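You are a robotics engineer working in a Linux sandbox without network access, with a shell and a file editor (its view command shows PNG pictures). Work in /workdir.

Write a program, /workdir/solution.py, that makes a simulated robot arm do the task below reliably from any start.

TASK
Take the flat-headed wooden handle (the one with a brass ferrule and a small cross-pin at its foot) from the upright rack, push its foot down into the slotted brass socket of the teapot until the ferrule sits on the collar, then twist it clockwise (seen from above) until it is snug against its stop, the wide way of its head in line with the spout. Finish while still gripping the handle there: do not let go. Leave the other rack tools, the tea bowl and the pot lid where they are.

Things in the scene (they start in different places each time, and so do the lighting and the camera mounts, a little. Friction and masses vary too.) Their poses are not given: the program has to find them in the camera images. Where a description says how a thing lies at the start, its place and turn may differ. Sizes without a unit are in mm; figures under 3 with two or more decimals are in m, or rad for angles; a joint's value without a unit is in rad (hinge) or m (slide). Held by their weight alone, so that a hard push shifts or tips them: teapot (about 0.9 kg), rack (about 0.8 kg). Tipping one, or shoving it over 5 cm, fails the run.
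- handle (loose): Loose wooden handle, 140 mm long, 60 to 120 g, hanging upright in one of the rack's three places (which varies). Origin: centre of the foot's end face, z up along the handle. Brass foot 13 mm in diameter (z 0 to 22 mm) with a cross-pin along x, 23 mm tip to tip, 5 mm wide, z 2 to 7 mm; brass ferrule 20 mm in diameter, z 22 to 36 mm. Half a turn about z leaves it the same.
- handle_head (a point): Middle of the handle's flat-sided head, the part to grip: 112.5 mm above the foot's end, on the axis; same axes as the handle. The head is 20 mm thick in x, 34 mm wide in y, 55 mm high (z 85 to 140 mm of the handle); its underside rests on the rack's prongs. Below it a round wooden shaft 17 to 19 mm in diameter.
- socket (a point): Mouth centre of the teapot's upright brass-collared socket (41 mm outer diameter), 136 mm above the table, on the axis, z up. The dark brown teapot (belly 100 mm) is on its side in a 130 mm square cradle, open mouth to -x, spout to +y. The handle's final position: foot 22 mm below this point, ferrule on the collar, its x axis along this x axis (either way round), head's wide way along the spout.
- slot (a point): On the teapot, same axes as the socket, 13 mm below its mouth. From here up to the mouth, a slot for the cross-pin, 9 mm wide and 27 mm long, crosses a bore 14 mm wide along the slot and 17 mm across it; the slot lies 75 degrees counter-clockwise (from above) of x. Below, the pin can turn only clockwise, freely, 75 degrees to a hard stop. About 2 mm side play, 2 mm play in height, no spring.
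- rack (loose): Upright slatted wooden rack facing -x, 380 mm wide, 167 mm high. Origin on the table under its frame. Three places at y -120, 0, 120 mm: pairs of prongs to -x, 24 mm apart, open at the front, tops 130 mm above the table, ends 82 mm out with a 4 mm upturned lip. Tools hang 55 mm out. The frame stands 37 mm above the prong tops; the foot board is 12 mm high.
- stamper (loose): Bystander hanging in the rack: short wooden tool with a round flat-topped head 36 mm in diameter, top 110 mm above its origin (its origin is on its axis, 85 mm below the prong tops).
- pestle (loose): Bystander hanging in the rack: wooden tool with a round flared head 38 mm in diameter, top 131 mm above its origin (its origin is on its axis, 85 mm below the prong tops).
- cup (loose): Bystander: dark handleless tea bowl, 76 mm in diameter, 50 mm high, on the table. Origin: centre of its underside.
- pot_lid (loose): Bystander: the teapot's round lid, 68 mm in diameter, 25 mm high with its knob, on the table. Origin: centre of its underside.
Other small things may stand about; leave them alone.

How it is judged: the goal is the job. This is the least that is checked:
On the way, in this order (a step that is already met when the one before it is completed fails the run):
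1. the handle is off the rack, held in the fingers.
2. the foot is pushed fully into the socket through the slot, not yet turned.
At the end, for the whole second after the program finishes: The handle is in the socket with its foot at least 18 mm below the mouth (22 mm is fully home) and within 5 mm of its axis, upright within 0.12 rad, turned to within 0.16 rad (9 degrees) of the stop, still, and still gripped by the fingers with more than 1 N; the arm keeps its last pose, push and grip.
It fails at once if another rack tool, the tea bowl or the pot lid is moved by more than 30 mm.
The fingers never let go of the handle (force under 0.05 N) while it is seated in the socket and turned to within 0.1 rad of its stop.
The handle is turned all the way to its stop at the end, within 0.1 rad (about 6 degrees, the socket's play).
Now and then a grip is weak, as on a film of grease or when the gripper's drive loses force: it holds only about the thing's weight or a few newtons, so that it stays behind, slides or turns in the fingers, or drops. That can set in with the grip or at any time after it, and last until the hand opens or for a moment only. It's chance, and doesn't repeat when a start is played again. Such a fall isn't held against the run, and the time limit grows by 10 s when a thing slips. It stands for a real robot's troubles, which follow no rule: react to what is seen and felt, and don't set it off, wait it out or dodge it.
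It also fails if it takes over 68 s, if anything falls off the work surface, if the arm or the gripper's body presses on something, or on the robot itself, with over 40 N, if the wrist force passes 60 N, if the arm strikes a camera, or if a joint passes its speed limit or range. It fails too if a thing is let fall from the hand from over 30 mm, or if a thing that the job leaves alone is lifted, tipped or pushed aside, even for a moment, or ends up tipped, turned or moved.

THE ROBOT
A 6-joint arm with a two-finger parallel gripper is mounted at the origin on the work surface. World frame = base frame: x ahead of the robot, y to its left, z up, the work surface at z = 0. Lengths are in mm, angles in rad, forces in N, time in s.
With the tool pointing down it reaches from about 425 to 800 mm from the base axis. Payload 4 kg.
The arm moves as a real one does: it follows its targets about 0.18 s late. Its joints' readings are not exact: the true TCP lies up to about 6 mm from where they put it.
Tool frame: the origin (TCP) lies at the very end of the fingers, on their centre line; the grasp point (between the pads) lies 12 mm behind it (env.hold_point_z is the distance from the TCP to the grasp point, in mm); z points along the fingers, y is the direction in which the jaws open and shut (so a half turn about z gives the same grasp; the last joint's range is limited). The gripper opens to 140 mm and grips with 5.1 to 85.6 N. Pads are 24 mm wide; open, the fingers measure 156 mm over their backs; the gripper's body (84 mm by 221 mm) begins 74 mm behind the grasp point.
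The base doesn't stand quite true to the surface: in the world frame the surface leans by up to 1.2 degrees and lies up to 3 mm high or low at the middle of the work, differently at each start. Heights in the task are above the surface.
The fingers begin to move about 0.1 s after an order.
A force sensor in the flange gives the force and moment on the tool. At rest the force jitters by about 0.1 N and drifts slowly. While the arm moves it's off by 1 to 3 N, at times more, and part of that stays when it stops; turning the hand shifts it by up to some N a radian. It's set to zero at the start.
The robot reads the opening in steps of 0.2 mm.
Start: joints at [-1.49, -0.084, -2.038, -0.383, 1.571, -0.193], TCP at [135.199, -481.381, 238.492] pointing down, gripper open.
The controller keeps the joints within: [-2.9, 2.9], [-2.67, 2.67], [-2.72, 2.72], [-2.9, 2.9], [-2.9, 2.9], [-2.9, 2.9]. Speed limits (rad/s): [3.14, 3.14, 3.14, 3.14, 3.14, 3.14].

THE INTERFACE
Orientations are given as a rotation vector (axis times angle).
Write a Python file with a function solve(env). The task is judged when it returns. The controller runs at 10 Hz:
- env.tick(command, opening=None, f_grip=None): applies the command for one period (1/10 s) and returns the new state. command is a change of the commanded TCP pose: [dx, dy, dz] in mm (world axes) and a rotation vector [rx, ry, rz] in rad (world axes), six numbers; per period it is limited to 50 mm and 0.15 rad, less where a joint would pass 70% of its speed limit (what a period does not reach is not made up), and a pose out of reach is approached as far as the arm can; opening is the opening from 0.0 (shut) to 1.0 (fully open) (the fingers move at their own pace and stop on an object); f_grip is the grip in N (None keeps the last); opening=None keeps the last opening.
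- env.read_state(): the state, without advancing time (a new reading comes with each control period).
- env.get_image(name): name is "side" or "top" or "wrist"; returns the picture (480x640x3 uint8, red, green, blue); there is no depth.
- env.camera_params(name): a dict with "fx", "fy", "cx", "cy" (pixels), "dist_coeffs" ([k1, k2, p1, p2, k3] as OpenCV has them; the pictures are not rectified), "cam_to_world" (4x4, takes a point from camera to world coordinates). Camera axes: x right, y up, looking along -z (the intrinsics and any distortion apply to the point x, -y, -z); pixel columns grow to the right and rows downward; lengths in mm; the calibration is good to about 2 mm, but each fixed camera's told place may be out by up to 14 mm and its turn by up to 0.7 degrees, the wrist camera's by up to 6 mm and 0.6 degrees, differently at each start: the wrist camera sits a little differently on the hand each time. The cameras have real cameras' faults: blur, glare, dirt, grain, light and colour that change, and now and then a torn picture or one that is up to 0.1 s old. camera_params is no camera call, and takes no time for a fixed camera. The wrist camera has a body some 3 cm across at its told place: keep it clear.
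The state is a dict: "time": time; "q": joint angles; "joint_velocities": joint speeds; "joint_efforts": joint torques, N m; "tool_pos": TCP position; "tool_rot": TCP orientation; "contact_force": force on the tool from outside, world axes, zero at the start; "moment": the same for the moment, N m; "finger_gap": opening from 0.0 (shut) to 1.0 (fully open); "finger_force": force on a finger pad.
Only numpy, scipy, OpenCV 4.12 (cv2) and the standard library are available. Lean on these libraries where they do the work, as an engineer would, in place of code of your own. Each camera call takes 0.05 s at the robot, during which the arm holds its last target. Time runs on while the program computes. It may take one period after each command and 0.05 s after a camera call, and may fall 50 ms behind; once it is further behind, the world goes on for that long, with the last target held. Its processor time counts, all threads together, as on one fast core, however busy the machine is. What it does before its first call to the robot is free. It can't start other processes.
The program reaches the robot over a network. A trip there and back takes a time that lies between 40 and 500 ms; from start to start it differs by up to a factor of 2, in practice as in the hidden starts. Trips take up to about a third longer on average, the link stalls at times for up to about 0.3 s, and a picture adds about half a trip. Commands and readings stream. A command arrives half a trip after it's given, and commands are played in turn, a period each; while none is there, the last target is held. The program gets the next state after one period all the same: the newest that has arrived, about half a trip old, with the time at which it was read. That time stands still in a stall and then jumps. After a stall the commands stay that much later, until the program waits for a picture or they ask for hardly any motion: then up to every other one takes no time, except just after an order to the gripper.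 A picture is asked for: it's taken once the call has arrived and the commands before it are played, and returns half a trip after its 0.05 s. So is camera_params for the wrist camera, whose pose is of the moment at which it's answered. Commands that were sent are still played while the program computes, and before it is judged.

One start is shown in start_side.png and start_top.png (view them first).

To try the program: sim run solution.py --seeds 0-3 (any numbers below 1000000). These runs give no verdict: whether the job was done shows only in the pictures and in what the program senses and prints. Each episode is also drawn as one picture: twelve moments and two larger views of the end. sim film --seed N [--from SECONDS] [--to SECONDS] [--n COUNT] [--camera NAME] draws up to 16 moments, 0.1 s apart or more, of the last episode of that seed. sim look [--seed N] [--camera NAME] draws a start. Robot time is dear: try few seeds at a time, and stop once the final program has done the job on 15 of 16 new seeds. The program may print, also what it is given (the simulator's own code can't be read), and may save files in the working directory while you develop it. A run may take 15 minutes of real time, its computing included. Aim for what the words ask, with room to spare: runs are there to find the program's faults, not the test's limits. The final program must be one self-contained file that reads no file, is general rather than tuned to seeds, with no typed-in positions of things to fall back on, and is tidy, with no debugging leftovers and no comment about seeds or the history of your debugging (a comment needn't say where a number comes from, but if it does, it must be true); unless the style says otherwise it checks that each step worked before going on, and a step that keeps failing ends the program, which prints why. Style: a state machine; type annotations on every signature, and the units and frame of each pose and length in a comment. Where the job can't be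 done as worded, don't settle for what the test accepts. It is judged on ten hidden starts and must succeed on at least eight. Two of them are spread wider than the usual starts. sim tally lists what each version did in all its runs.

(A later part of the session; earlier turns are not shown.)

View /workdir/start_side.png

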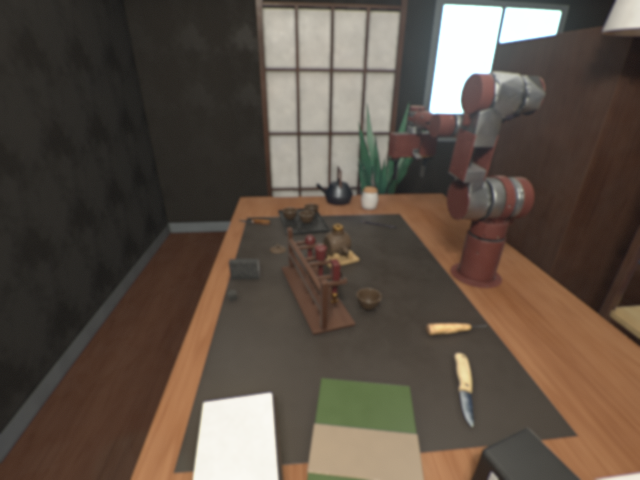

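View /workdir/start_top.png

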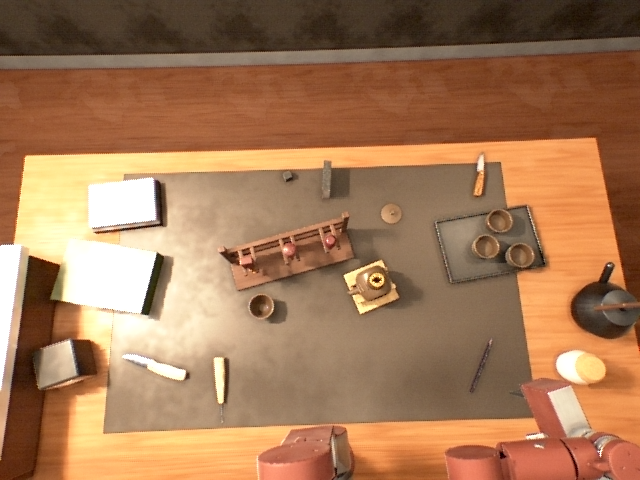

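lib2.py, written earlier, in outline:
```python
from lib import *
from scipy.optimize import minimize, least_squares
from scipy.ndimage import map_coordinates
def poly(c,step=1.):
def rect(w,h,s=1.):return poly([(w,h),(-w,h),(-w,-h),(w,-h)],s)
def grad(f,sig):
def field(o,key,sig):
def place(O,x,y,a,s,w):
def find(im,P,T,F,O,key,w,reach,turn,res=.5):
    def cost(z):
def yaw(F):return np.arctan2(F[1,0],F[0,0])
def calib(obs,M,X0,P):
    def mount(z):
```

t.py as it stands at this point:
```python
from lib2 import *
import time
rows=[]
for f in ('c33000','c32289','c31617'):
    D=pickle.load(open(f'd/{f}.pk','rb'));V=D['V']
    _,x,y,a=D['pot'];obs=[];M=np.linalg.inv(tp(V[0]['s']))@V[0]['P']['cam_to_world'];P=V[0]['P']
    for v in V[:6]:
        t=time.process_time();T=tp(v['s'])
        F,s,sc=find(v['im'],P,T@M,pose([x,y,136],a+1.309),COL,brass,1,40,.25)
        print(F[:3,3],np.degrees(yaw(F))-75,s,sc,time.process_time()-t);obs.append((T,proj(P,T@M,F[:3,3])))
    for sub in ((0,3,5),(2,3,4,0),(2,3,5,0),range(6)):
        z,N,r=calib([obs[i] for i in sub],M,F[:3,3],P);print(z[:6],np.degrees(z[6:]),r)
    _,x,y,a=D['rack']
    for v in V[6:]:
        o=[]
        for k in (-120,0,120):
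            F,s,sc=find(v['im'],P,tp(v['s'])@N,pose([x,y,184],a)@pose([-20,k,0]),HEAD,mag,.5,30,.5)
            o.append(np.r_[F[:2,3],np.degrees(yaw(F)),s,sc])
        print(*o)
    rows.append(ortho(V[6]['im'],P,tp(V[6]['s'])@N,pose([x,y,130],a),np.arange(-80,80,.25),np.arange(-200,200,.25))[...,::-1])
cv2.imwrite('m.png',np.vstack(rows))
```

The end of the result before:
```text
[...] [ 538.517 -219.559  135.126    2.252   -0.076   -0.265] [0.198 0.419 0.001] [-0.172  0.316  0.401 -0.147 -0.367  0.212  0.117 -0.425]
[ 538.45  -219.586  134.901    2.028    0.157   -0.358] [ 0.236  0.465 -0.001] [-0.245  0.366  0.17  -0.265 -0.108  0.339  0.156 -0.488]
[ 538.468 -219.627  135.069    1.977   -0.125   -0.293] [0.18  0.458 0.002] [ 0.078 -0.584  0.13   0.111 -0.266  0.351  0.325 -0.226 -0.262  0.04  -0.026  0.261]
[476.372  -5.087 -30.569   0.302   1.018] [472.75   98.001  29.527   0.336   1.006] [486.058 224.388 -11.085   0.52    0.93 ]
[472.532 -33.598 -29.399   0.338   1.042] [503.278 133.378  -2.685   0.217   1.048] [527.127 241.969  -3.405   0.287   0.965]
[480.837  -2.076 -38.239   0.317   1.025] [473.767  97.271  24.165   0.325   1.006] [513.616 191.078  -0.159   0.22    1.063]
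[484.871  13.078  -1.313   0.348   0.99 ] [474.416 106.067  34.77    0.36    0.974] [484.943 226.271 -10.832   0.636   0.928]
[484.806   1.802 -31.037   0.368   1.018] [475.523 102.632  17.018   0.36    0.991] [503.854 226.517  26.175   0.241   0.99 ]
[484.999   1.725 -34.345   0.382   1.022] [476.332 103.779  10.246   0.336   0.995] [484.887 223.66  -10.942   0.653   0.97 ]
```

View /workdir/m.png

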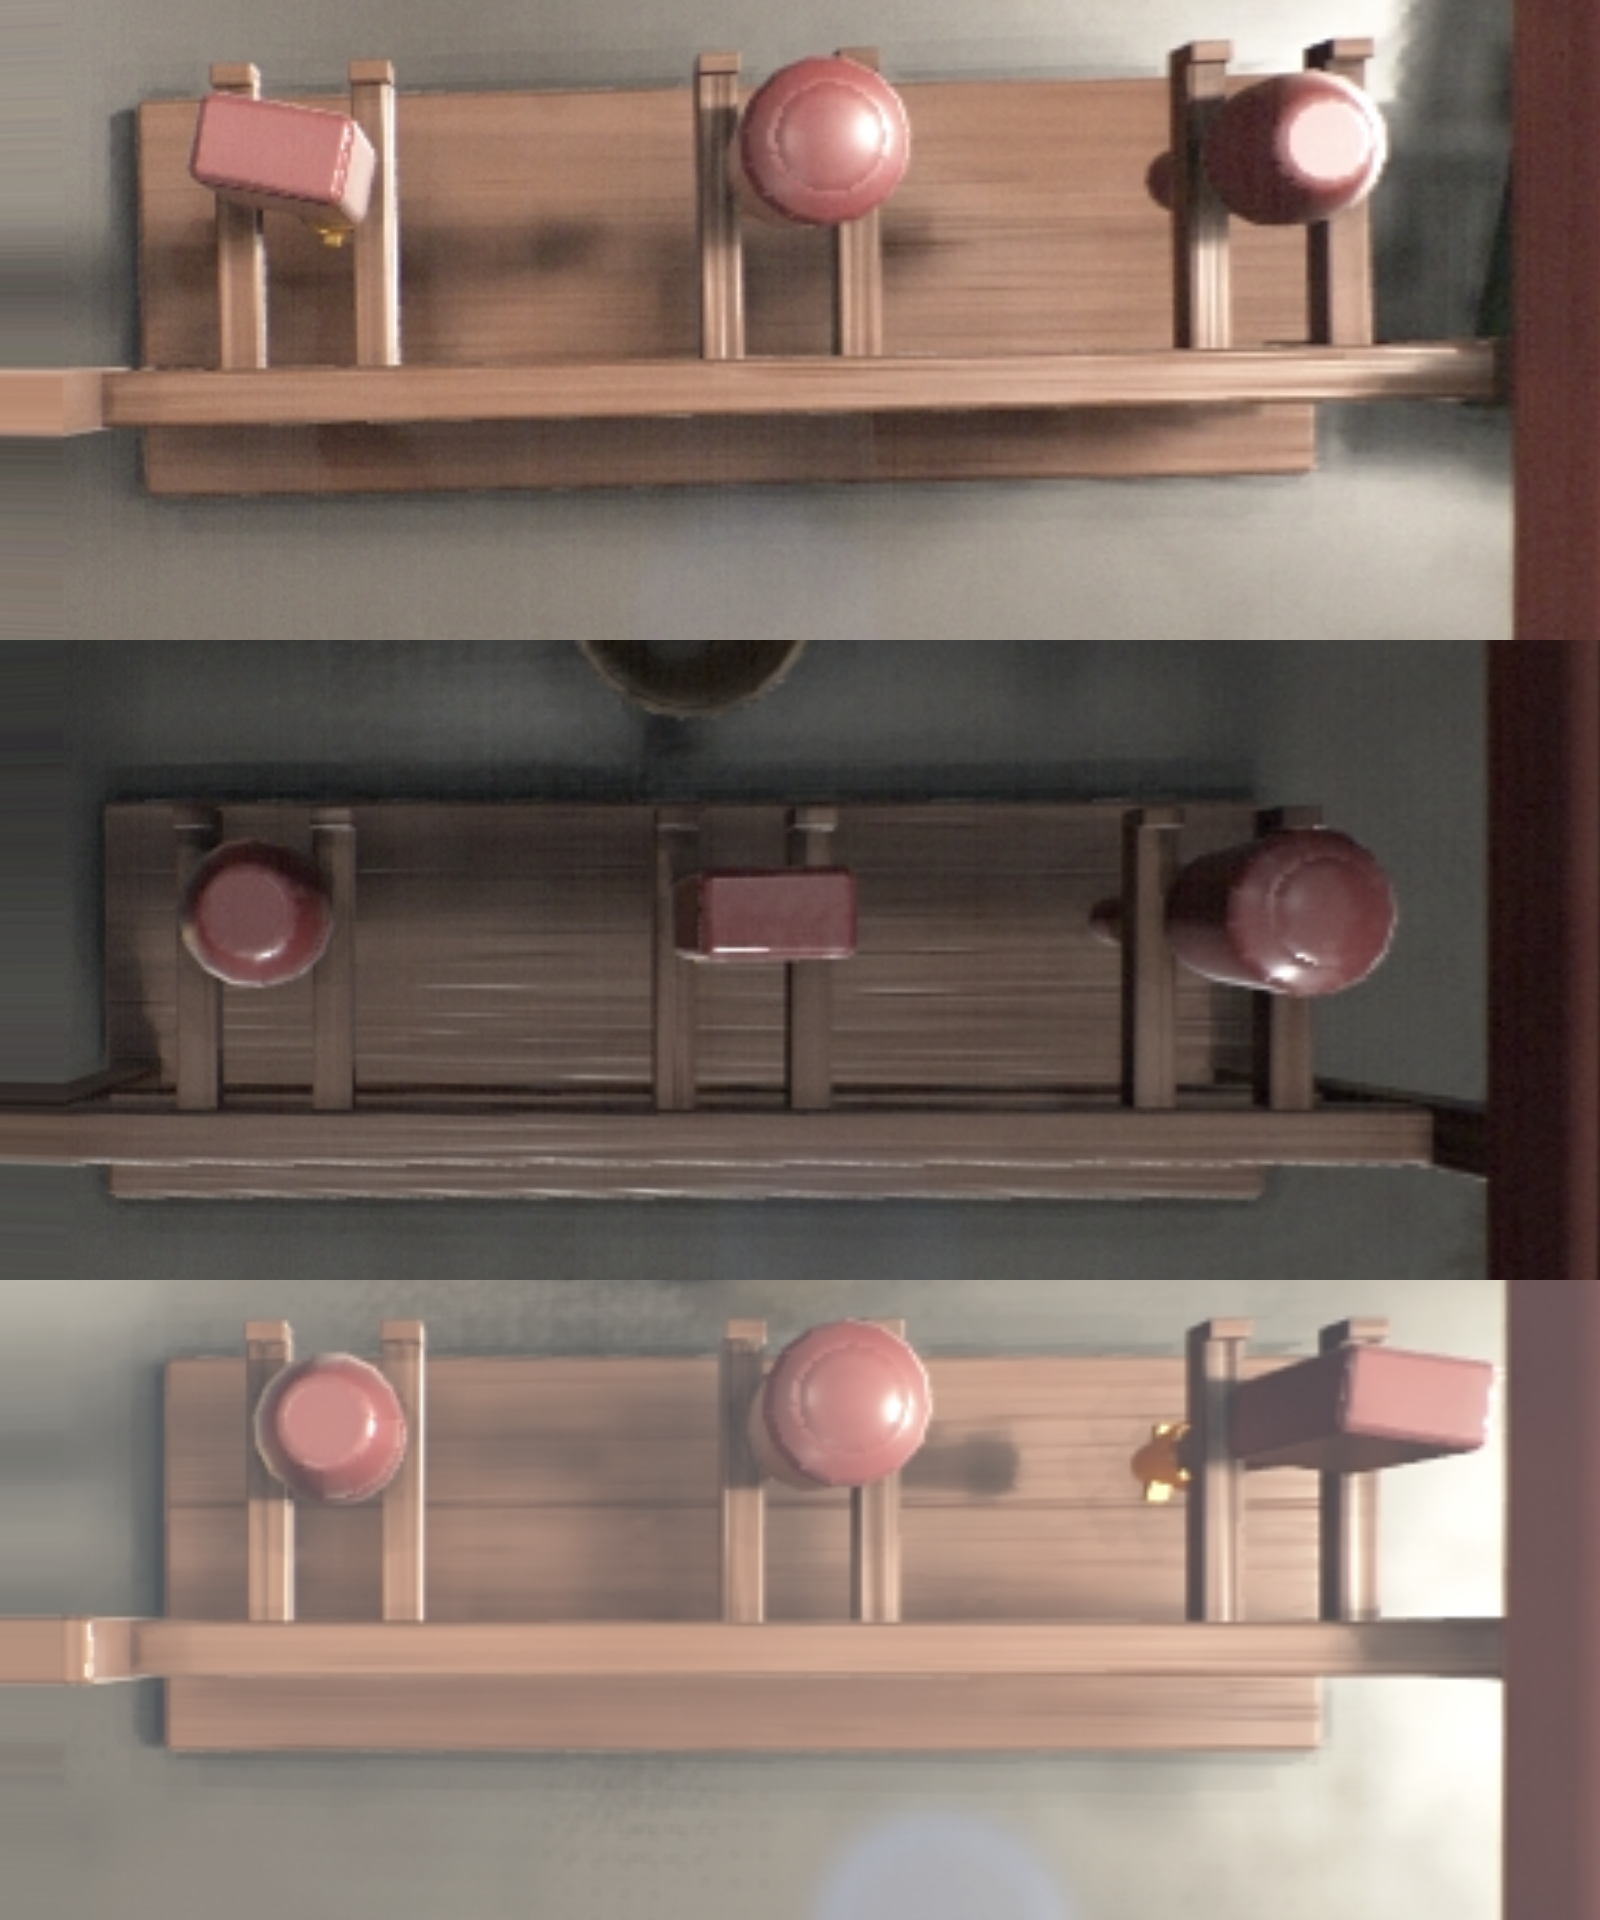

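```bash
cd /workdir; sed -i 's/20.5\*np/19.8*np/g' lib2.py
cat > t.py <<'E'
from lib2 import *
import time
red=lambda o,L:L[...,0]-L[...,1]
for f in ('c33000','c32289','c31617'):
    D=pickle.load(open(f'd/{f}.pk','rb'));V=D['V']
    _,x,y,a=D['pot'];obs=[];M=np.linalg.inv(tp(V[0]['s']))@V[0]['P']['cam_to_world'];P=V[0]['P']
    for v in V[:6]:
        T=tp(v['s'])
        F,s,sc=find(v['im'],P,T@M,pose([x,y,136],a+1.309),COL,brass,1,40,.25);print(round(s,2),round(sc,3),end=' | ');obs.append((T,proj(P,T@M,F[:3,3])))
    z,N,r=calib(obs,M,F[:3,3],P);print(z[:6],np.degrees(z[6:]),r)
    _,x,y,a=D['rack']
    for v in (V[6],V[10]):
      for w in (60,62.5,65):
        t=time.process_time()
        B,s,sc=find(v['im'],P,tp(v['s'])@N,pose([x,y,12],a),rect(w,190,3),red,.6,45,.14,1.5)
        print(w,B[:2,3]-[x,y],np.degrees(yaw(B)),np.degrees(a),s,sc,time.process_time()-t)
    for k in (-120,0,120):
        F,s,sc=find(V[6]['im'],P,tp(V[6]['s'])@N,B@pose([-25,k,172]),HEAD,mag,.5,15,.5)
        F2,s2,sc2=find(V[6]['im'],P,tp(V[6]['s'])@N,B@pose([-25,k,155]),COL[:120]*[.93,.93,1,1],mag,.5,15,0)
        print((np.linalg.inv(B)@F)[:2,3],s,s2,sc2)
E
python3 t.py
cat lib.py > c2.py; tail -n +2 lib2.py >> c2.py; cat >> c2.py <<'E'
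red=lambda o,L:L[...,0]-L[...,1]
def solve(env):
    PT=env.camera_params('top');imt=env.get_image('top')
    P=env.camera_params('wrist');s=env.read_state();M=np.linalg.inv(tp(s))@P['cam_to_world']
    rack,pot=coarse(imt,PT);print(rack,pot)
    cmd=tp(s);log=[];V=[]
    def tick(d,*a):
        s=env.tick(d,*a);log.append(dict(s,cmd=cmd.copy()));return s
    def go(p,yaw,op=None,settle=4,v=30):
        nonlocal cmd
        G=down(p,yaw);d=G[:3,3]-cmd[:3,3];r=Ro.from_matrix(G[:3,:3]@cmd[:3,:3].T).as_rotvec()
        n=int(np.ceil(max(np.linalg.norm(d)/v,np.linalg.norm(r)/.14,3)*1.5))
        u=np.linspace(0,1,n+1);u=np.diff(u*u*(3-2*u));cmd=G
        for k in u: tick(np.r_[d*k,r*k],op)
        for k in range(settle): tick(np.zeros(6),op)
    def snap(tag):
        nonlocal cmd
        im=env.get_image('wrist');s=env.read_state()
        V.append(dict(tag=tag,im=im,P=P,s=s));print(tag,round(s['time'],2),s['tool_pos']-cmd[:3,3],abs(s['joint_velocities']).max(),s['contact_force'],s['finger_gap']*140,s['finger_force'])
        if len(V)==1:cmd=tp(s)
        return im,tp(s)
    h=np.pi/2
    _,x,y,a=pot;obs=[];F=pose([x,y,136],a+1.309)
    for z,da in ((290,-100),(205,-100),(205,-10),(205,80)):
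        go([*F[:2,3],z],a+np.radians(da));im,T=snap('pot')
        F,sc,_=find(im,P,T@M,F,COL,brass,1,40 if not obs else 15,.25);obs.append((T,proj(P,T@M,F[:3,3])))
    z,N,r=calib(obs,M,F[:3,3],P);print(z,r);S=z[:3];sy=yaw(F)
    go([*S[:2],300],a-.1,settle=0)
    _,x,y,a=rack
    go((pose([x,y,350],a)@[-10,25,0,1])[:3],a-h);im,T=snap('rack')
    B,s,sc=find(im,P,T@N,pose([x,y,12],a),rect(62.5,190,3),red,.6,45,.14,1.5)
    c=[find(im,P,T@N,B@pose([-25,k,172]),HEAD,mag,.5,15,.5) for k in (-120,0,120)];print([k[1] for k in c])
    H=max(c,key=lambda k:k[1])[0];obs=[]
    for dy in (100,0):
        go((H@[0,dy,40,1])[:3],yaw(H)-h,.32 if dy==0 else None);im,T=snap('head')
        H,s,sc=find(im,P,T@N,H,HEAD,mag,.5,10,.15);print(H[:3,3],yaw(H),s,sc);obs.append((T,proj(P,T@N,H[:3,3])))
    r=least_squares(lambda X:np.concatenate([proj(P,T@N,X)-u for T,u in obs]),H[:3,3]);print(r.x,r.fun);X=r.x;a=yaw(H)-h
    go(X-[0,0,38],a,v=12);snap('pre')
    for i in range(10):tick(np.zeros(6),0,25)
    snap('grip')
    go(X-[0,0,24],a);snap('lift')
    o=X-B[:3,0]*45
    go(o-[0,0,8],a,settle=0,v=10);go(o+[0,0,110],a,settle=0);
    go(S+[0,0,165],sy-h);snap('over')
    go(S+[0,0,112],sy-h);snap('hover')
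    f0=env.read_state()['contact_force'];n0=len(log)
    for i in range(50):
        cmd[2,3]-=.8;s=tick([0,0,-.8,0,0,0])
        if s['contact_force'][2]-f0[2]>5:break
    for i in range(8):tick(np.zeros(6))
    snap('in')
    if s['tool_pos'][2]<S[2]+90:
        for i in range(40):
            s=tick([0,0,0,0,0,-np.radians(5 if i<12 else .8)])
        for i in range(8):tick(np.zeros(6))
        snap('end')
    for s in log[n0:]:print(round(s['time'],2),s['tool_pos']-S,round(s['cmd'][2,3]-S[2],1),round(np.degrees(yaw(tp(s))-sy+h),1),s['contact_force']-f0,s['moment'],round(s['finger_gap']*140,1),round(s['finger_force'],1))
    pickle.dump(dict(V=V,log=log,N=N,S=S,sy=sy,X=X),open(f'd/g{int(PT["cam_to_world"][0][3]*100)}.pk','wb'))
E
sim run c2.py --seeds 3; ls d
```

```text
0.77 1.001 | 0.62 1.014 | 0.8 1.012 | 0.85 0.999 | 0.76 0.995 | 0.8 0.996 | [ 531.438 -238.867  137.083    2.553   -2.645    0.454] [-0.499  0.341  0.032] [ 0.196 -0.734  0.133  0.202 -0.112  0.464  0.449 -0.157 -0.647  0.075  0.028  0.114]
60 [-28.075  -5.226] -0.9251275895005021 0.0 0.37589712630721445 0.9733195566783803 0.468531091
62.5 [-14.925   2.473] 1.2174318486595295 0.0 0.5523295953276945 1.0176623961799338 0.3398661490000001
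65 [-12.803   2.271] 1.2837554511255738 0.0 0.5826065504689528 1.015170878470615 0.42025992300000015
60 [-7.506 -3.647] 1.45013384265024 0.0 0.3201214019119722 1.0115217555189044 0.35025608900000016
62.5 [-14.655  -3.751] 1.155008054838263 0.0 0.48022291547051316 1.013876028911789 0.35502560299999963
65 [-12.774  -3.72 ] 1.200693645859583 0.0 0.49398550155820875 1.012348085484586 0.4832332689999994
[ -25.766 -120.199] 0.5085004659248072 0.24461978980814544 1.0
[-17.717  -4.615] 0.27108004741848324 0.6314871104792584 1.0463078542055648
[-24.269 104.591] 0.1810406210524265 0.40381260346619285 0.936395782795505
0.9 0.978 | 0.86 0.981 | 0.83 0.98 | 0.86 0.976 | 0.89 0.975 | 0.9 0.979 | [ 565.096 -103.101  135.384    2.457    3.729   -0.152] [-0.171  0.285 -0.066] [ 0.478 -0.507  0.023  0.252 -0.514  0.184  0.453  0.096 -0.314 -0.322 -0.105  0.264]
60 [ 5.314 -4.232] 3.893125386017735 4.0 0.4994020379089082 0.9529718523294328 0.42719748000000024
62.5 [ 12.885 -12.717] 3.9548432946374366 4.0 0.6601297018274954 1.015780336640191 0.48405602199999986
65 [ 12.463 -12.084] 3.921976848247389 4.0 0.6961093151954527 0.9945852733305047 0.38694353900000067
60 [-16.821 -19.624] 4.039927987090931 4.0 0.45034344698182655 0.9946047953233322 0.32934593000000056
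62.5 [ 13.465 -16.173] 3.914708341766244 4.0 0.5012912507852559 1.0199390689772811 0.3307787799999993
65 [ 13.23  -15.439] 3.9610346623979895 4.0 0.533731099022015 1.0012032740162755 0.3220046409999995
[ -24.697 -110.955] 0.2936412200402232 0.5990829194542023 0.8312965679011594
[-21.759   1.029] 0.5558923321053508 0.2642100354156949 0.9870602000408678
[-29.014 117.163] 0.2508185509131423 0.5432112057118161 1.027312289842624
0.87 0.976 | 0.89 0.97 | 0.86 0.971 | 0.89 0.954 | 0.9 0.963 | 0.88 0.963 | [ 538.476 -219.603  134.995    2.015    0.004   -0.32 ] [0.207 0.451 0.   ] [ 0.045 -0.555  0.147  0.101 -0.259  0.337  0.33  -0.164 -0.334  0.004  0.047  0.231]
60 [-17.062   8.789] -3.950901608881267 -4.0 0.49736892333696453 1.0250346549350597 0.36762926900000004
62.5 [-17.176  10.862] -3.7935355821011396 -4.0 0.5885911101329743 1.0119306150714447 0.3725891600000004
65 [-17.778   5.506] -3.8879615743050846 -4.0 0.6031689029298213 0.9807499806187788 0.42805361200000114
60 [-14.772   4.685] -4.071425965535025 -4.0 0.4225711396611697 1.004187508220242 0.4088574299999994
62.5 [-16.69    5.752] -3.866168687452065 -4.0 0.5507922063555427 0.9991764141819603 0.4176986609999993
65 [-17.432   5.724] -3.7438393127639378 -4.0 0.5555585742856654 0.9889276053106039 0.4109372010000012
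[ -19.015 -112.295] 0.2722540398732675 0.5526790630847003 0.8532896397494312
[-29.237  -9.452] 0.28981674067595375 0.5820758421727992 1.0235654936560885
[-24.173 117.238] 0.4901199033727548 0.2382731497488816 0.9754465605701109
seed 3: ran (38.95 s, 0.3 s of it while the program computed)
  peaks (forces smoothed over 0.04 s; joint_speed as a share of its limit): {'wrist_N': 10.38, 'joint_speed': 0.43}
  printed:
    (0.7516533732414246, np.int64(624), np.int64(192), np.float64(0.06981317007977318)) (0.6440951824188232, np.int64(464), np.int64(-300), np.float64(0.0))
    pot 2.99 [-0.317 -1.473  1.076] 0.0022250513068064045 [ 0.211 -1.176 -0.559] 140.07176420333192 0.0
    pot 4.14 [ 0.465 -0.1    0.682] 0.005155300025655711 [ 0.093 -0.868 -0.161] 140.07176420333192 0.0
    pot 6.49 [ 0.346  0.274 -0.066] 0.0023584304456131704 [-1.583  0.079 -0.148] 140.07176420333192 0.0
    pot 8.88 [0.184 0.004 0.011] 0.0024940926273400075 [-2.81  -1.865 -0.778] 140.07176420333192 0.0
    [ 460.959 -284.416  133.726   -1.049   -1.799   -0.663   -0.009    0.007   -0.002] [ 0.261 -0.191 -0.166  0.084 -0.096  0.026  0.055  0.04 ]
    rack 13.93 [ 0.285 -0.11   0.023] 0.0027919848742476946 [-0.048 -0.537 -0.633] 140.07176420333192 0.0
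    [np.float64(0.2821679897140853), np.float64(0.5497651967366258), np.float64(0.27885388880847917)]
    head 15.52 [ 0.656 -0.193  0.602] 0.002931907225872629 [ 0.476 -0.708 -0.801] 140.07176420333192 0.0
    [589.671 202.406 184.   ] 0.06678524792888683 0.5873838210430458 0.96842853853161
    head 16.69 [ 0.116  0.928 -0.055] 0.0036101715376095312 [-0.36  -0.41  -0.856] 44.78484977929659 0.0
    [590.241 201.573 184.   ] 0.08676078149330263 0.5285038891894158 0.9972511631364205
    [589.835 202.164 182.049] [-0.467 -0.008  0.52   0.006]
    pre 18.34 [0.449 0.214 0.363] 0.002293311016354446 [ 0.655 -0.786  0.007] 44.78484977929659 0.0
    grip 19.58 [0.364 0.204 0.107] 0.000890193028918724 [ 0.119 -0.77   0.496] 19.772034742987326 24.81993019580841
    lift 20.74 [ 0.212  0.187 -0.156] 0.0016401908240446178 [-0.405 -0.318 -1.939] 19.772034742987326 24.818637371063232
    over 25.29 [ 0.269  0.565 -0.036] 0.0031743352642380237 [-1.371  1.208 -1.414] 19.772034742987326 24.818919897079468
    hover 26.44 [0.396 0.041 0.451] 0.003672821090438761 [-1.8    0.496 -1.525] 19.772034742987326 24.81892168521881
    in 32.53 [ 1.358 -0.762  2.234] 0.0009618950250923094 [-3.762  1.413  8.041] 19.772034742987326 24.86010432243347
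    end 37.59 [ 1.457 -0.721  2.098] 0.0007429723245352868 [ 0.357 -0.733  5.734] 19.772034742987326 24.952611923217773
    26.54 [  0.358   0.069 112.305] 111.2 0.0 [0.215 0.171 0.162] [ 0.029  0.029 -0.004] 19.8 24.8
    26.64 [  0.326   0.107 112.185] 110.4 0.0 [0.172 0.022 0.129] [ 0.033  0.016 -0.002] 19.8 24.8
    26.74 [  0.361   0.075 111.973] 109.6 0.0 [ 0.015 -0.282  0.181] [0.018 0.022 0.001] 19.8 24.8
    26.84 [  0.297   0.127 111.205] 108.8 0.0 [ 0.063 -0.382  0.269] [0.035 0.024 0.003] 19.8 24.8
    26.94 [  0.255   0.164 110.346] 108.0 0.0 [ 0.537 -0.222  0.282] [ 0.009  0.007 -0.001] 19.8 24.8
    27.03 [  0.266   0.159 109.641] 107.2 0.0 [ 0.362 -0.289  0.23 ] [ 0.033  0.029 -0.012] 19.8 24.8
    27.12 [  0.269   0.154 108.923] 106.4 0.0 [ 0.114 -0.324  0.385] [ 0.025  0.001 -0.005] 19.8 24.8
    27.23 [  0.284   0.171 108.062] 105.6 0.0 [ 0.113 -0.596  0.194] [ 0.014  0.013 -0.015] 19.8 24.8
    27.34 [  0.287   0.168 107.203] 104.8 0.0 [-0.16  -0.609 -0.026] [0.027 0.017 0.006] 19.8 24.8
    27.44 [  0.289   0.168 106.404] 104.0 0.0 [-0.206 -0.506 -0.287] [ 0.015  0.036 -0.004] 19.8 24.8
    27.54 [  0.289   0.17  105.607] 103.2 0.0 [-0.343 -0.182 -0.607] [ 0.029  0.028 -0.016] 19.8 24.8
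    27.64 [  0.288   0.166 104.809] 102.4 0.0 [-0.075 -0.54  -0.076] [ 0.014  0.021 -0.004] 19.8 24.8
    27.73 [  0.289   0.168 104.076] 101.6 0.0 [ 0.385 -0.828  0.119] [ 0.014  0.025 -0.01 ] 19.8 24.8
    27.83 [  0.289   0.167 103.276] 100.8 0.0 [ 0.105 -1.005  0.041] [ 0.007  0.014 -0.004] 19.8 24.8
    27.94 [  0.288   0.168 102.409] 100.0 0.0 [ 0.237 -0.807  0.265] [0.012 0.022 0.004] 19.8 24.8
    28.04 [  0.291   0.168 101.612] 99.2 0.0 [-0.262 -0.33   0.344] [ 0.027  0.018 -0.008] 19.8 24.8
    28.14 [  0.29    0.168 100.81 ] 98.4 0.0 [ 0.329 -0.455 -0.132] [ 0.016  0.029 -0.02 ] 19.8 24.8
    28.23 [  0.289   0.166 100.076] 97.6 0.0 [ 0.137 -0.908 -0.078] [0.015 0.02  0.007] 19.8 24.8
    28.34 [ 0.291  0.168 99.211] 96.8 0.0 [ 0.107 -0.245  0.535] [ 0.027  0.028 -0.011] 19.8 24.8
    28.44 [ 0.29   0.169 98.407] 96.0 0.0 [ 0.674 -0.199  0.021] [0.034 0.017 0.001] 19.8 24.8
    28.53 [ 0.289  0.167 97.676] 95.2 0.0 [ 0.254 -0.282  0.12 ] [ 0.024  0.016 -0.005] 19.8 24.8
    28.64 [ 0.29   0.165 96.81 ] 94.4 0.0 [ 0.479 -0.168  0.235] [ 0.028  0.018 -0.012] 19.8 24.8
    28.73 [ 0.289  0.167 96.077] 93.6 0.0 [ 0.411 -0.396  0.266] [ 0.026  0.024 -0.005] 19.8 24.8
    28.84 [ 0.288  0.17  95.245] 92.8 0.0 [ 0.35  -0.012  0.033] [0.021 0.02  0.008] 19.8 24.8
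    28.93 [ 0.296  0.163 94.613] 92.0 0.0 [ 0.28  -0.369  0.055] [ 0.032 -0.008 -0.006] 19.8 24.8
    29.04 [ 0.289  0.167 93.674] 91.2 0.0 [ 0.326 -0.402  0.67 ] [ 0.024  0.019 -0.001] 19.8 24.8
    29.14 [ 0.29   0.17  92.873] 90.4 0.0 [ 0.04  -0.012  0.442] [0.024 0.036 0.006] 19.8 24.8
    29.24 [ 0.29   0.164 92.078] 89.6 0.0 [-0.075 -0.128  0.263] [ 0.011  0.031 -0.001] 19.8 24.8
    29.33 [ 0.292  0.168 91.344] 88.8 0.0 [-0.193 -0.813  0.69 ] [ 0.029  0.019 -0.011] 19.8 24.8
    29.43 [ 0.292  0.167 90.545] 88.0 0.0 [ 0.593 -0.125  0.725] [ 0.015  0.03  -0.011] 19.8 24.8
    29.53 [ 0.291  0.168 89.745] 87.2 0.0 [ 0.255 -0.393  0.449] [ 0.036  0.016 -0.   ] 19.8 24.8
    29.64 [ 0.29   0.166 88.876] 86.4 0.0 [ 0.316 -0.06   0.117] [ 0.029  0.021 -0.022] 19.8 24.8
    29.73 [ 0.292  0.166 88.146] 85.6 0.0 [ 0.357 -0.082  0.566] [0.01  0.017 0.005] 19.8 24.8
    29.83 [ 0.291  0.168 87.343] 84.8 0.0 [ 0.065 -0.096  0.458] [0.021 0.02  0.003] 19.8 24.8
    29.93 [ 0.285  0.173 86.565] 84.0 0.0 [ 0.71  -0.275  0.752] [ 0.03   0.009 -0.017] 19.8 24.8
    30.04 [ 0.299  0.163 85.749] 83.2 0.0 [ 0.64  -0.093  0.933] [0.036 0.002 0.01 ] 19.8 24.8
    30.14 [ 0.29   0.167 84.941] 82.4 0.0 [ 0.266 -0.51   0.763] [ 0.027  0.02  -0.005] 19.8 24.8
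    30.23 [ 0.292  0.169 84.276] 81.6 0.0 [ 0.244 -0.605  0.47 ] [ 0.007  0.019 -0.015] 19.8 24.8
    30.34 [ 0.292  0.167 83.344] 80.8 0.0 [ 0.357 -0.708  0.198] [ 0.009  0.004 -0.019] 19.8 24.8
    30.43 [ 0.291  0.169 82.609] 80.0 0.0 [ 0.813 -0.837 -0.03 ] [ 0.011  0.017 -0.028] 19.8 24.8
    30.52 [ 0.292  0.167 81.877] 79.2 0.0 [-0.009 -0.471 -0.208] [ 0.03   0.023 -0.002] 19.8 24.8
    30.62 [ 0.291  0.169 81.076] 78.4 0.0 [ 0.121 -0.369  0.327] [ 0.031  0.017 -0.006] 19.8 24.8
    30.73 [ 0.291  0.167 80.278] 77.6 0.0 [ 0.114 -0.363  0.783] [ 0.018  0.014 -0.006] 19.8 24.8
    30.84 [ 0.292  0.168 79.344] 76.8 0.0 [ 0.137 -0.201  0.729] [ 0.028  0.026 -0.002] 19.8 24.8
    30.89 [ 0.292  0.166 78.944] 76.0 0.0 [ 0.342 -0.364  0.785] [0.016 0.008 0.003] 19.8 24.8
    31.04 [ 0.292  0.167 77.745] 75.2 0.0 [ 0.324 -0.365  0.606] [ 0.021  0.02  -0.005] 19.8 24.8
    31.14 [ 0.272  0.183 77.   ] 74.4 0.0 [ 0.353 -0.461  0.389] [ 0.02   0.012 -0.017] 19.8 24.8
    31.24 [ 0.314  0.149 76.355] 73.6 0.0 [ 0.291 -0.258  0.531] [0.017 0.027 0.006] 19.8 24.8
    31.34 [ 0.297  0.166 75.546] 72.8 0.0 [ 0.299 -0.217  0.261] [ 0.027  0.03  -0.009] 19.8 24.8
    31.44 [ 0.286  0.171 74.732] 72.0 0.0 [ 0.458 -0.372  0.355] [0.022 0.023 0.003] 19.8 24.8
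    31.54 [ 0.518 -0.037 74.387] 72.0 0.0 [ 0.2   -0.072  1.206] [0.039 0.027 0.009] 19.8 24.8
    31.63 [ 0.838 -0.323 74.296] 72.0 0.0 [-0.501  0.418  4.678] [0.176 0.201 0.005] 19.8 24.8
    31.73 [ 1.164 -0.62  74.252] 72.0 0.0 [-1.172  0.197  7.822] [0.274 0.328 0.002] 19.8 24.8
    31.84 [ 1.312 -0.724 74.235] 72.0 0.0 [-1.636  0.948  9.222] [0.441 0.507 0.006] 19.8 24.9
    31.94 [ 1.347 -0.739 74.234] 72.0 0.0 [-1.674  0.923  9.508] [0.477 0.542 0.   ] 20.0 24.9
    32.04 [ 1.354 -0.746 74.235] 72.0 0.0 [-1.975  1.03   9.628] [0.486 0.562 0.002] 20.0 24.9
    32.14 [ 1.353 -0.763 74.232] 72.0 0.0 [-1.964  0.978  9.537] [0.471 0.538 0.003] 20.0 24.9
    32.23 [ 1.359 -0.76  74.234] 72.0 0.0 [-1.633  1.045  9.209] [0.474 0.536 0.014] 19.8 24.9
    32.63 [ 1.359 -0.76  74.234] 72.0 0.0 [-1.761  0.913  9.492] [0.504 0.554 0.007] 19.8 24.9
    32.73 [ 1.357 -0.761 74.235] 72.0 0.0 [-1.914  0.94   9.493] [0.478 0.534 0.01 ] 19.8 24.9
    32.83 [ 1.37  -0.747 74.233] 72.0 -1.3 [-1.93   1.366  9.82 ] [0.484 0.524 0.023] 19.8 24.9
    32.92 [ 1.368 -0.735 74.23 ] 72.0 -4.8 [-1.869  0.923  9.622] [0.528 0.578 0.015] 19.8 24.9
    33.03 [ 1.35  -0.739 74.224] 72.0 -9.7 [-1.873  1.745  9.288] [0.561 0.626 0.027] 19.8 24.9
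    33.12 [ 1.331 -0.749 74.217] 72.0 -14.1 [-2.785  1.792 10.16 ] [0.587 0.679 0.01 ] 19.8 24.8
    33.23 [ 1.311 -0.759 74.212] 72.0 -19.1 [-2.02   2.247  9.6  ] [0.616 0.743 0.015] 19.8 24.8
    33.33 [ 1.288 -0.761 74.201] 72.0 -24.1 [-1.872  0.67  10.733] [0.624 0.797 0.009] 19.8 24.8
    33.42 [ 1.288 -0.737 74.187] 72.0 -29.1 [-1.82   0.939  9.8  ] [0.642 0.788 0.007] 19.8 24.8
    33.52 [ 1.279 -0.731 74.17 ] 72.0 -34.1 [-1.175  1.065 11.459] [0.649 0.788 0.005] 19.8 24.8
    33.63 [ 1.274 -0.732 74.17 ] 72.0 -39.5 [-1.539  2.476  9.505] [ 0.657  0.804 -0.001] 19.8 24.8
    33.73 [ 1.27  -0.721 74.157] 72.0 -44.5 [-0.932  2.344 10.519] [ 0.695  0.824 -0.002] 19.8 24.9
    33.83 [ 1.281 -0.705 74.147] 72.0 -49.1 [-1.343  2.376 10.531] [0.657 0.78  0.008] 19.8 24.9
    33.93 [ 1.273 -0.701 74.14 ] 72.0 -54.5 [-1.311  1.818  9.587] [ 0.656  0.79  -0.   ] 19.8 24.9
    34.02 [ 1.273 -0.686 74.131] 72.0 -57.9 [-1.229  1.147 10.146] [0.666 0.743 0.005] 19.8 24.9
    34.13 [ 1.272 -0.689 74.128] 72.0 -60.1 [-0.99   1.47  10.201] [0.691 0.803 0.005] 19.8 24.9
    34.23 [ 1.264 -0.686 74.122] 72.0 -61.3 [-0.805  1.724 10.085] [0.685 0.808 0.012] 19.8 24.9
    34.33 [ 1.262 -0.683 74.12 ] 72.0 -62.2 [-0.47   1.971 10.25 ] [0.697 0.831 0.019] 19.8 24.9
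    34.42 [ 1.26  -0.684 74.12 ] 72.0 -63.0 [-1.535  1.836 10.312] [0.712 0.83  0.014] 19.8 24.9
    34.53 [ 1.266 -0.684 74.122] 72.0 -63.8 [-0.355  1.925  9.925] [ 0.701  0.798 -0.003] 19.8 24.9
    34.62 [ 1.263 -0.686 74.121] 72.0 -64.6 [-0.843  1.481  9.674] [0.694 0.817 0.026] 19.8 24.9
    34.73 [ 1.263 -0.681 74.119] 72.0 -65.4 [-0.813  1.329 10.028] [0.719 0.829 0.027] 19.8 24.9
    34.83 [ 1.261 -0.68  74.117] 72.0 -66.2 [-0.914  1.788 10.151] [0.715 0.826 0.011] 19.8 24.9
    34.93 [ 1.258 -0.679 74.116] 72.0 -67.0 [-0.736  1.403 10.377] [0.711 0.84  0.009] 19.8 24.9
    35.03 [ 1.255 -0.679 74.114] 72.0 -67.8 [-1.292  1.649  9.668] [0.723 0.871 0.017] 19.8 24.9
    35.13 [ 1.253 -0.678 74.113] 72.0 -68.6 [-1.073  1.65  10.589] [0.725 0.868 0.026] 19.8 24.9
    35.23 [ 1.252 -0.675 74.111] 72.0 -69.4 [-1.303  1.357 10.167] [0.746 0.887 0.008] 19.8 24.9
    35.32 [ 1.245 -0.674 74.107] 72.0 -70.1 [-1.34   1.461 10.681] [0.742 0.894 0.012] 19.8 24.9
    35.42 [ 1.263 -0.662 74.103] 72.0 -70.9 [-1.279  1.462 10.466] [0.687 0.807 0.021] 19.8 24.9
    35.53 [ 1.259 -0.658 74.098] 72.0 -71.8 [-1.289  1.965 10.413] [0.706 0.816 0.014] 19.8 24.9
    35.63 [ 1.255 -0.657 74.096] 72.0 -72.6 [-0.492  0.921 10.251] [0.708 0.808 0.019] 19.8 24.9
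    35.73 [ 1.261 -0.642 74.093] 72.0 -73.4 [-0.277  1.278 10.657] [0.747 0.845 0.033] 19.8 24.9
    35.83 [ 1.285 -0.616 74.096] 72.0 -74.2 [-0.336  1.652 10.72 ] [0.795 0.843 0.014] 19.8 24.9
    35.93 [ 1.34  -0.565 74.1  ] 72.0 -75.0 [-0.86   1.981 10.797] [0.806 0.767 0.01 ] 19.8 24.9
    36.03 [ 1.359 -0.509 74.096] 72.0 -75.8 [-1.011  2.16  10.478] [0.874 0.85  0.066] 19.8 24.9
    36.12 [ 1.37  -0.482 74.093] 72.0 -76.5 [-1.047  2.124 10.934] [0.923 0.878 0.147] 19.8 24.9
    36.22 [ 1.429 -0.49  74.097] 72.0 -77.3 [-0.23   1.121  9.387] [0.655 0.546 0.15 ] 19.8 24.9
    36.33 [ 1.471 -0.51  74.1  ] 72.0 -78.2 [0.887 0.618 8.212] [0.402 0.257 0.19 ] 19.8 24.9
    36.42 [ 1.483 -0.557 74.104] 72.0 -78.9 [ 1.363 -0.032  7.634] [0.249 0.107 0.193] 19.8 24.9
    36.52 [ 1.493 -0.632 74.104] 72.0 -79.7 [ 1.992 -0.698  7.348] [0.15  0.035 0.193] 19.8 25.0
    36.63 [ 1.482 -0.677 74.101] 72.0 -80.6 [ 1.962 -1.043  7.686] [0.087 0.006 0.194] 19.8 25.0
    36.73 [ 1.469 -0.704 74.1  ] 72.0 -81.4 [ 2.    -1.105  7.013] [ 0.05  -0.01   0.191] 19.8 25.0
    36.83 [ 1.462 -0.715 74.098] 72.0 -81.9 [ 1.71  -1.255  7.065] [ 0.014 -0.02   0.182] 19.8 25.0
    36.93 [ 1.46  -0.718 74.1  ] 72.0 -82.2 [ 1.649 -1.373  7.338] [0.009 0.005 0.195] 19.8 25.0
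    37.02 [ 1.458 -0.72  74.099] 72.0 -82.2 [ 1.943 -1.003  7.175] [0.017 0.004 0.201] 19.8 25.0
    37.12 [ 1.459 -0.723 74.101] 72.0 -82.3 [ 2.106 -0.992  7.254] [ 0.028 -0.021  0.195] 19.8 25.0
    37.23 [ 1.456 -0.724 74.098] 72.0 -82.3 [ 1.949 -1.024  7.069] [0.014 0.005 0.195] 19.8 25.0
    37.33 [ 1.458 -0.722 74.099] 72.0 -82.3 [ 2.007 -1.045  7.149] [0.032 0.004 0.186] 19.8 25.0
seed 3 drawn, picture: /workdir/pics/film_6_3.png
1 run
c31617.pk
c31617.pk.png
c32289.pk
c32289.pk.png
c33000.pk
c33000.pk.png
g30772.pk
p0_32289.pk
p0_32289.pk.png
p1_33000.pk
p1_33000.pk.png
```

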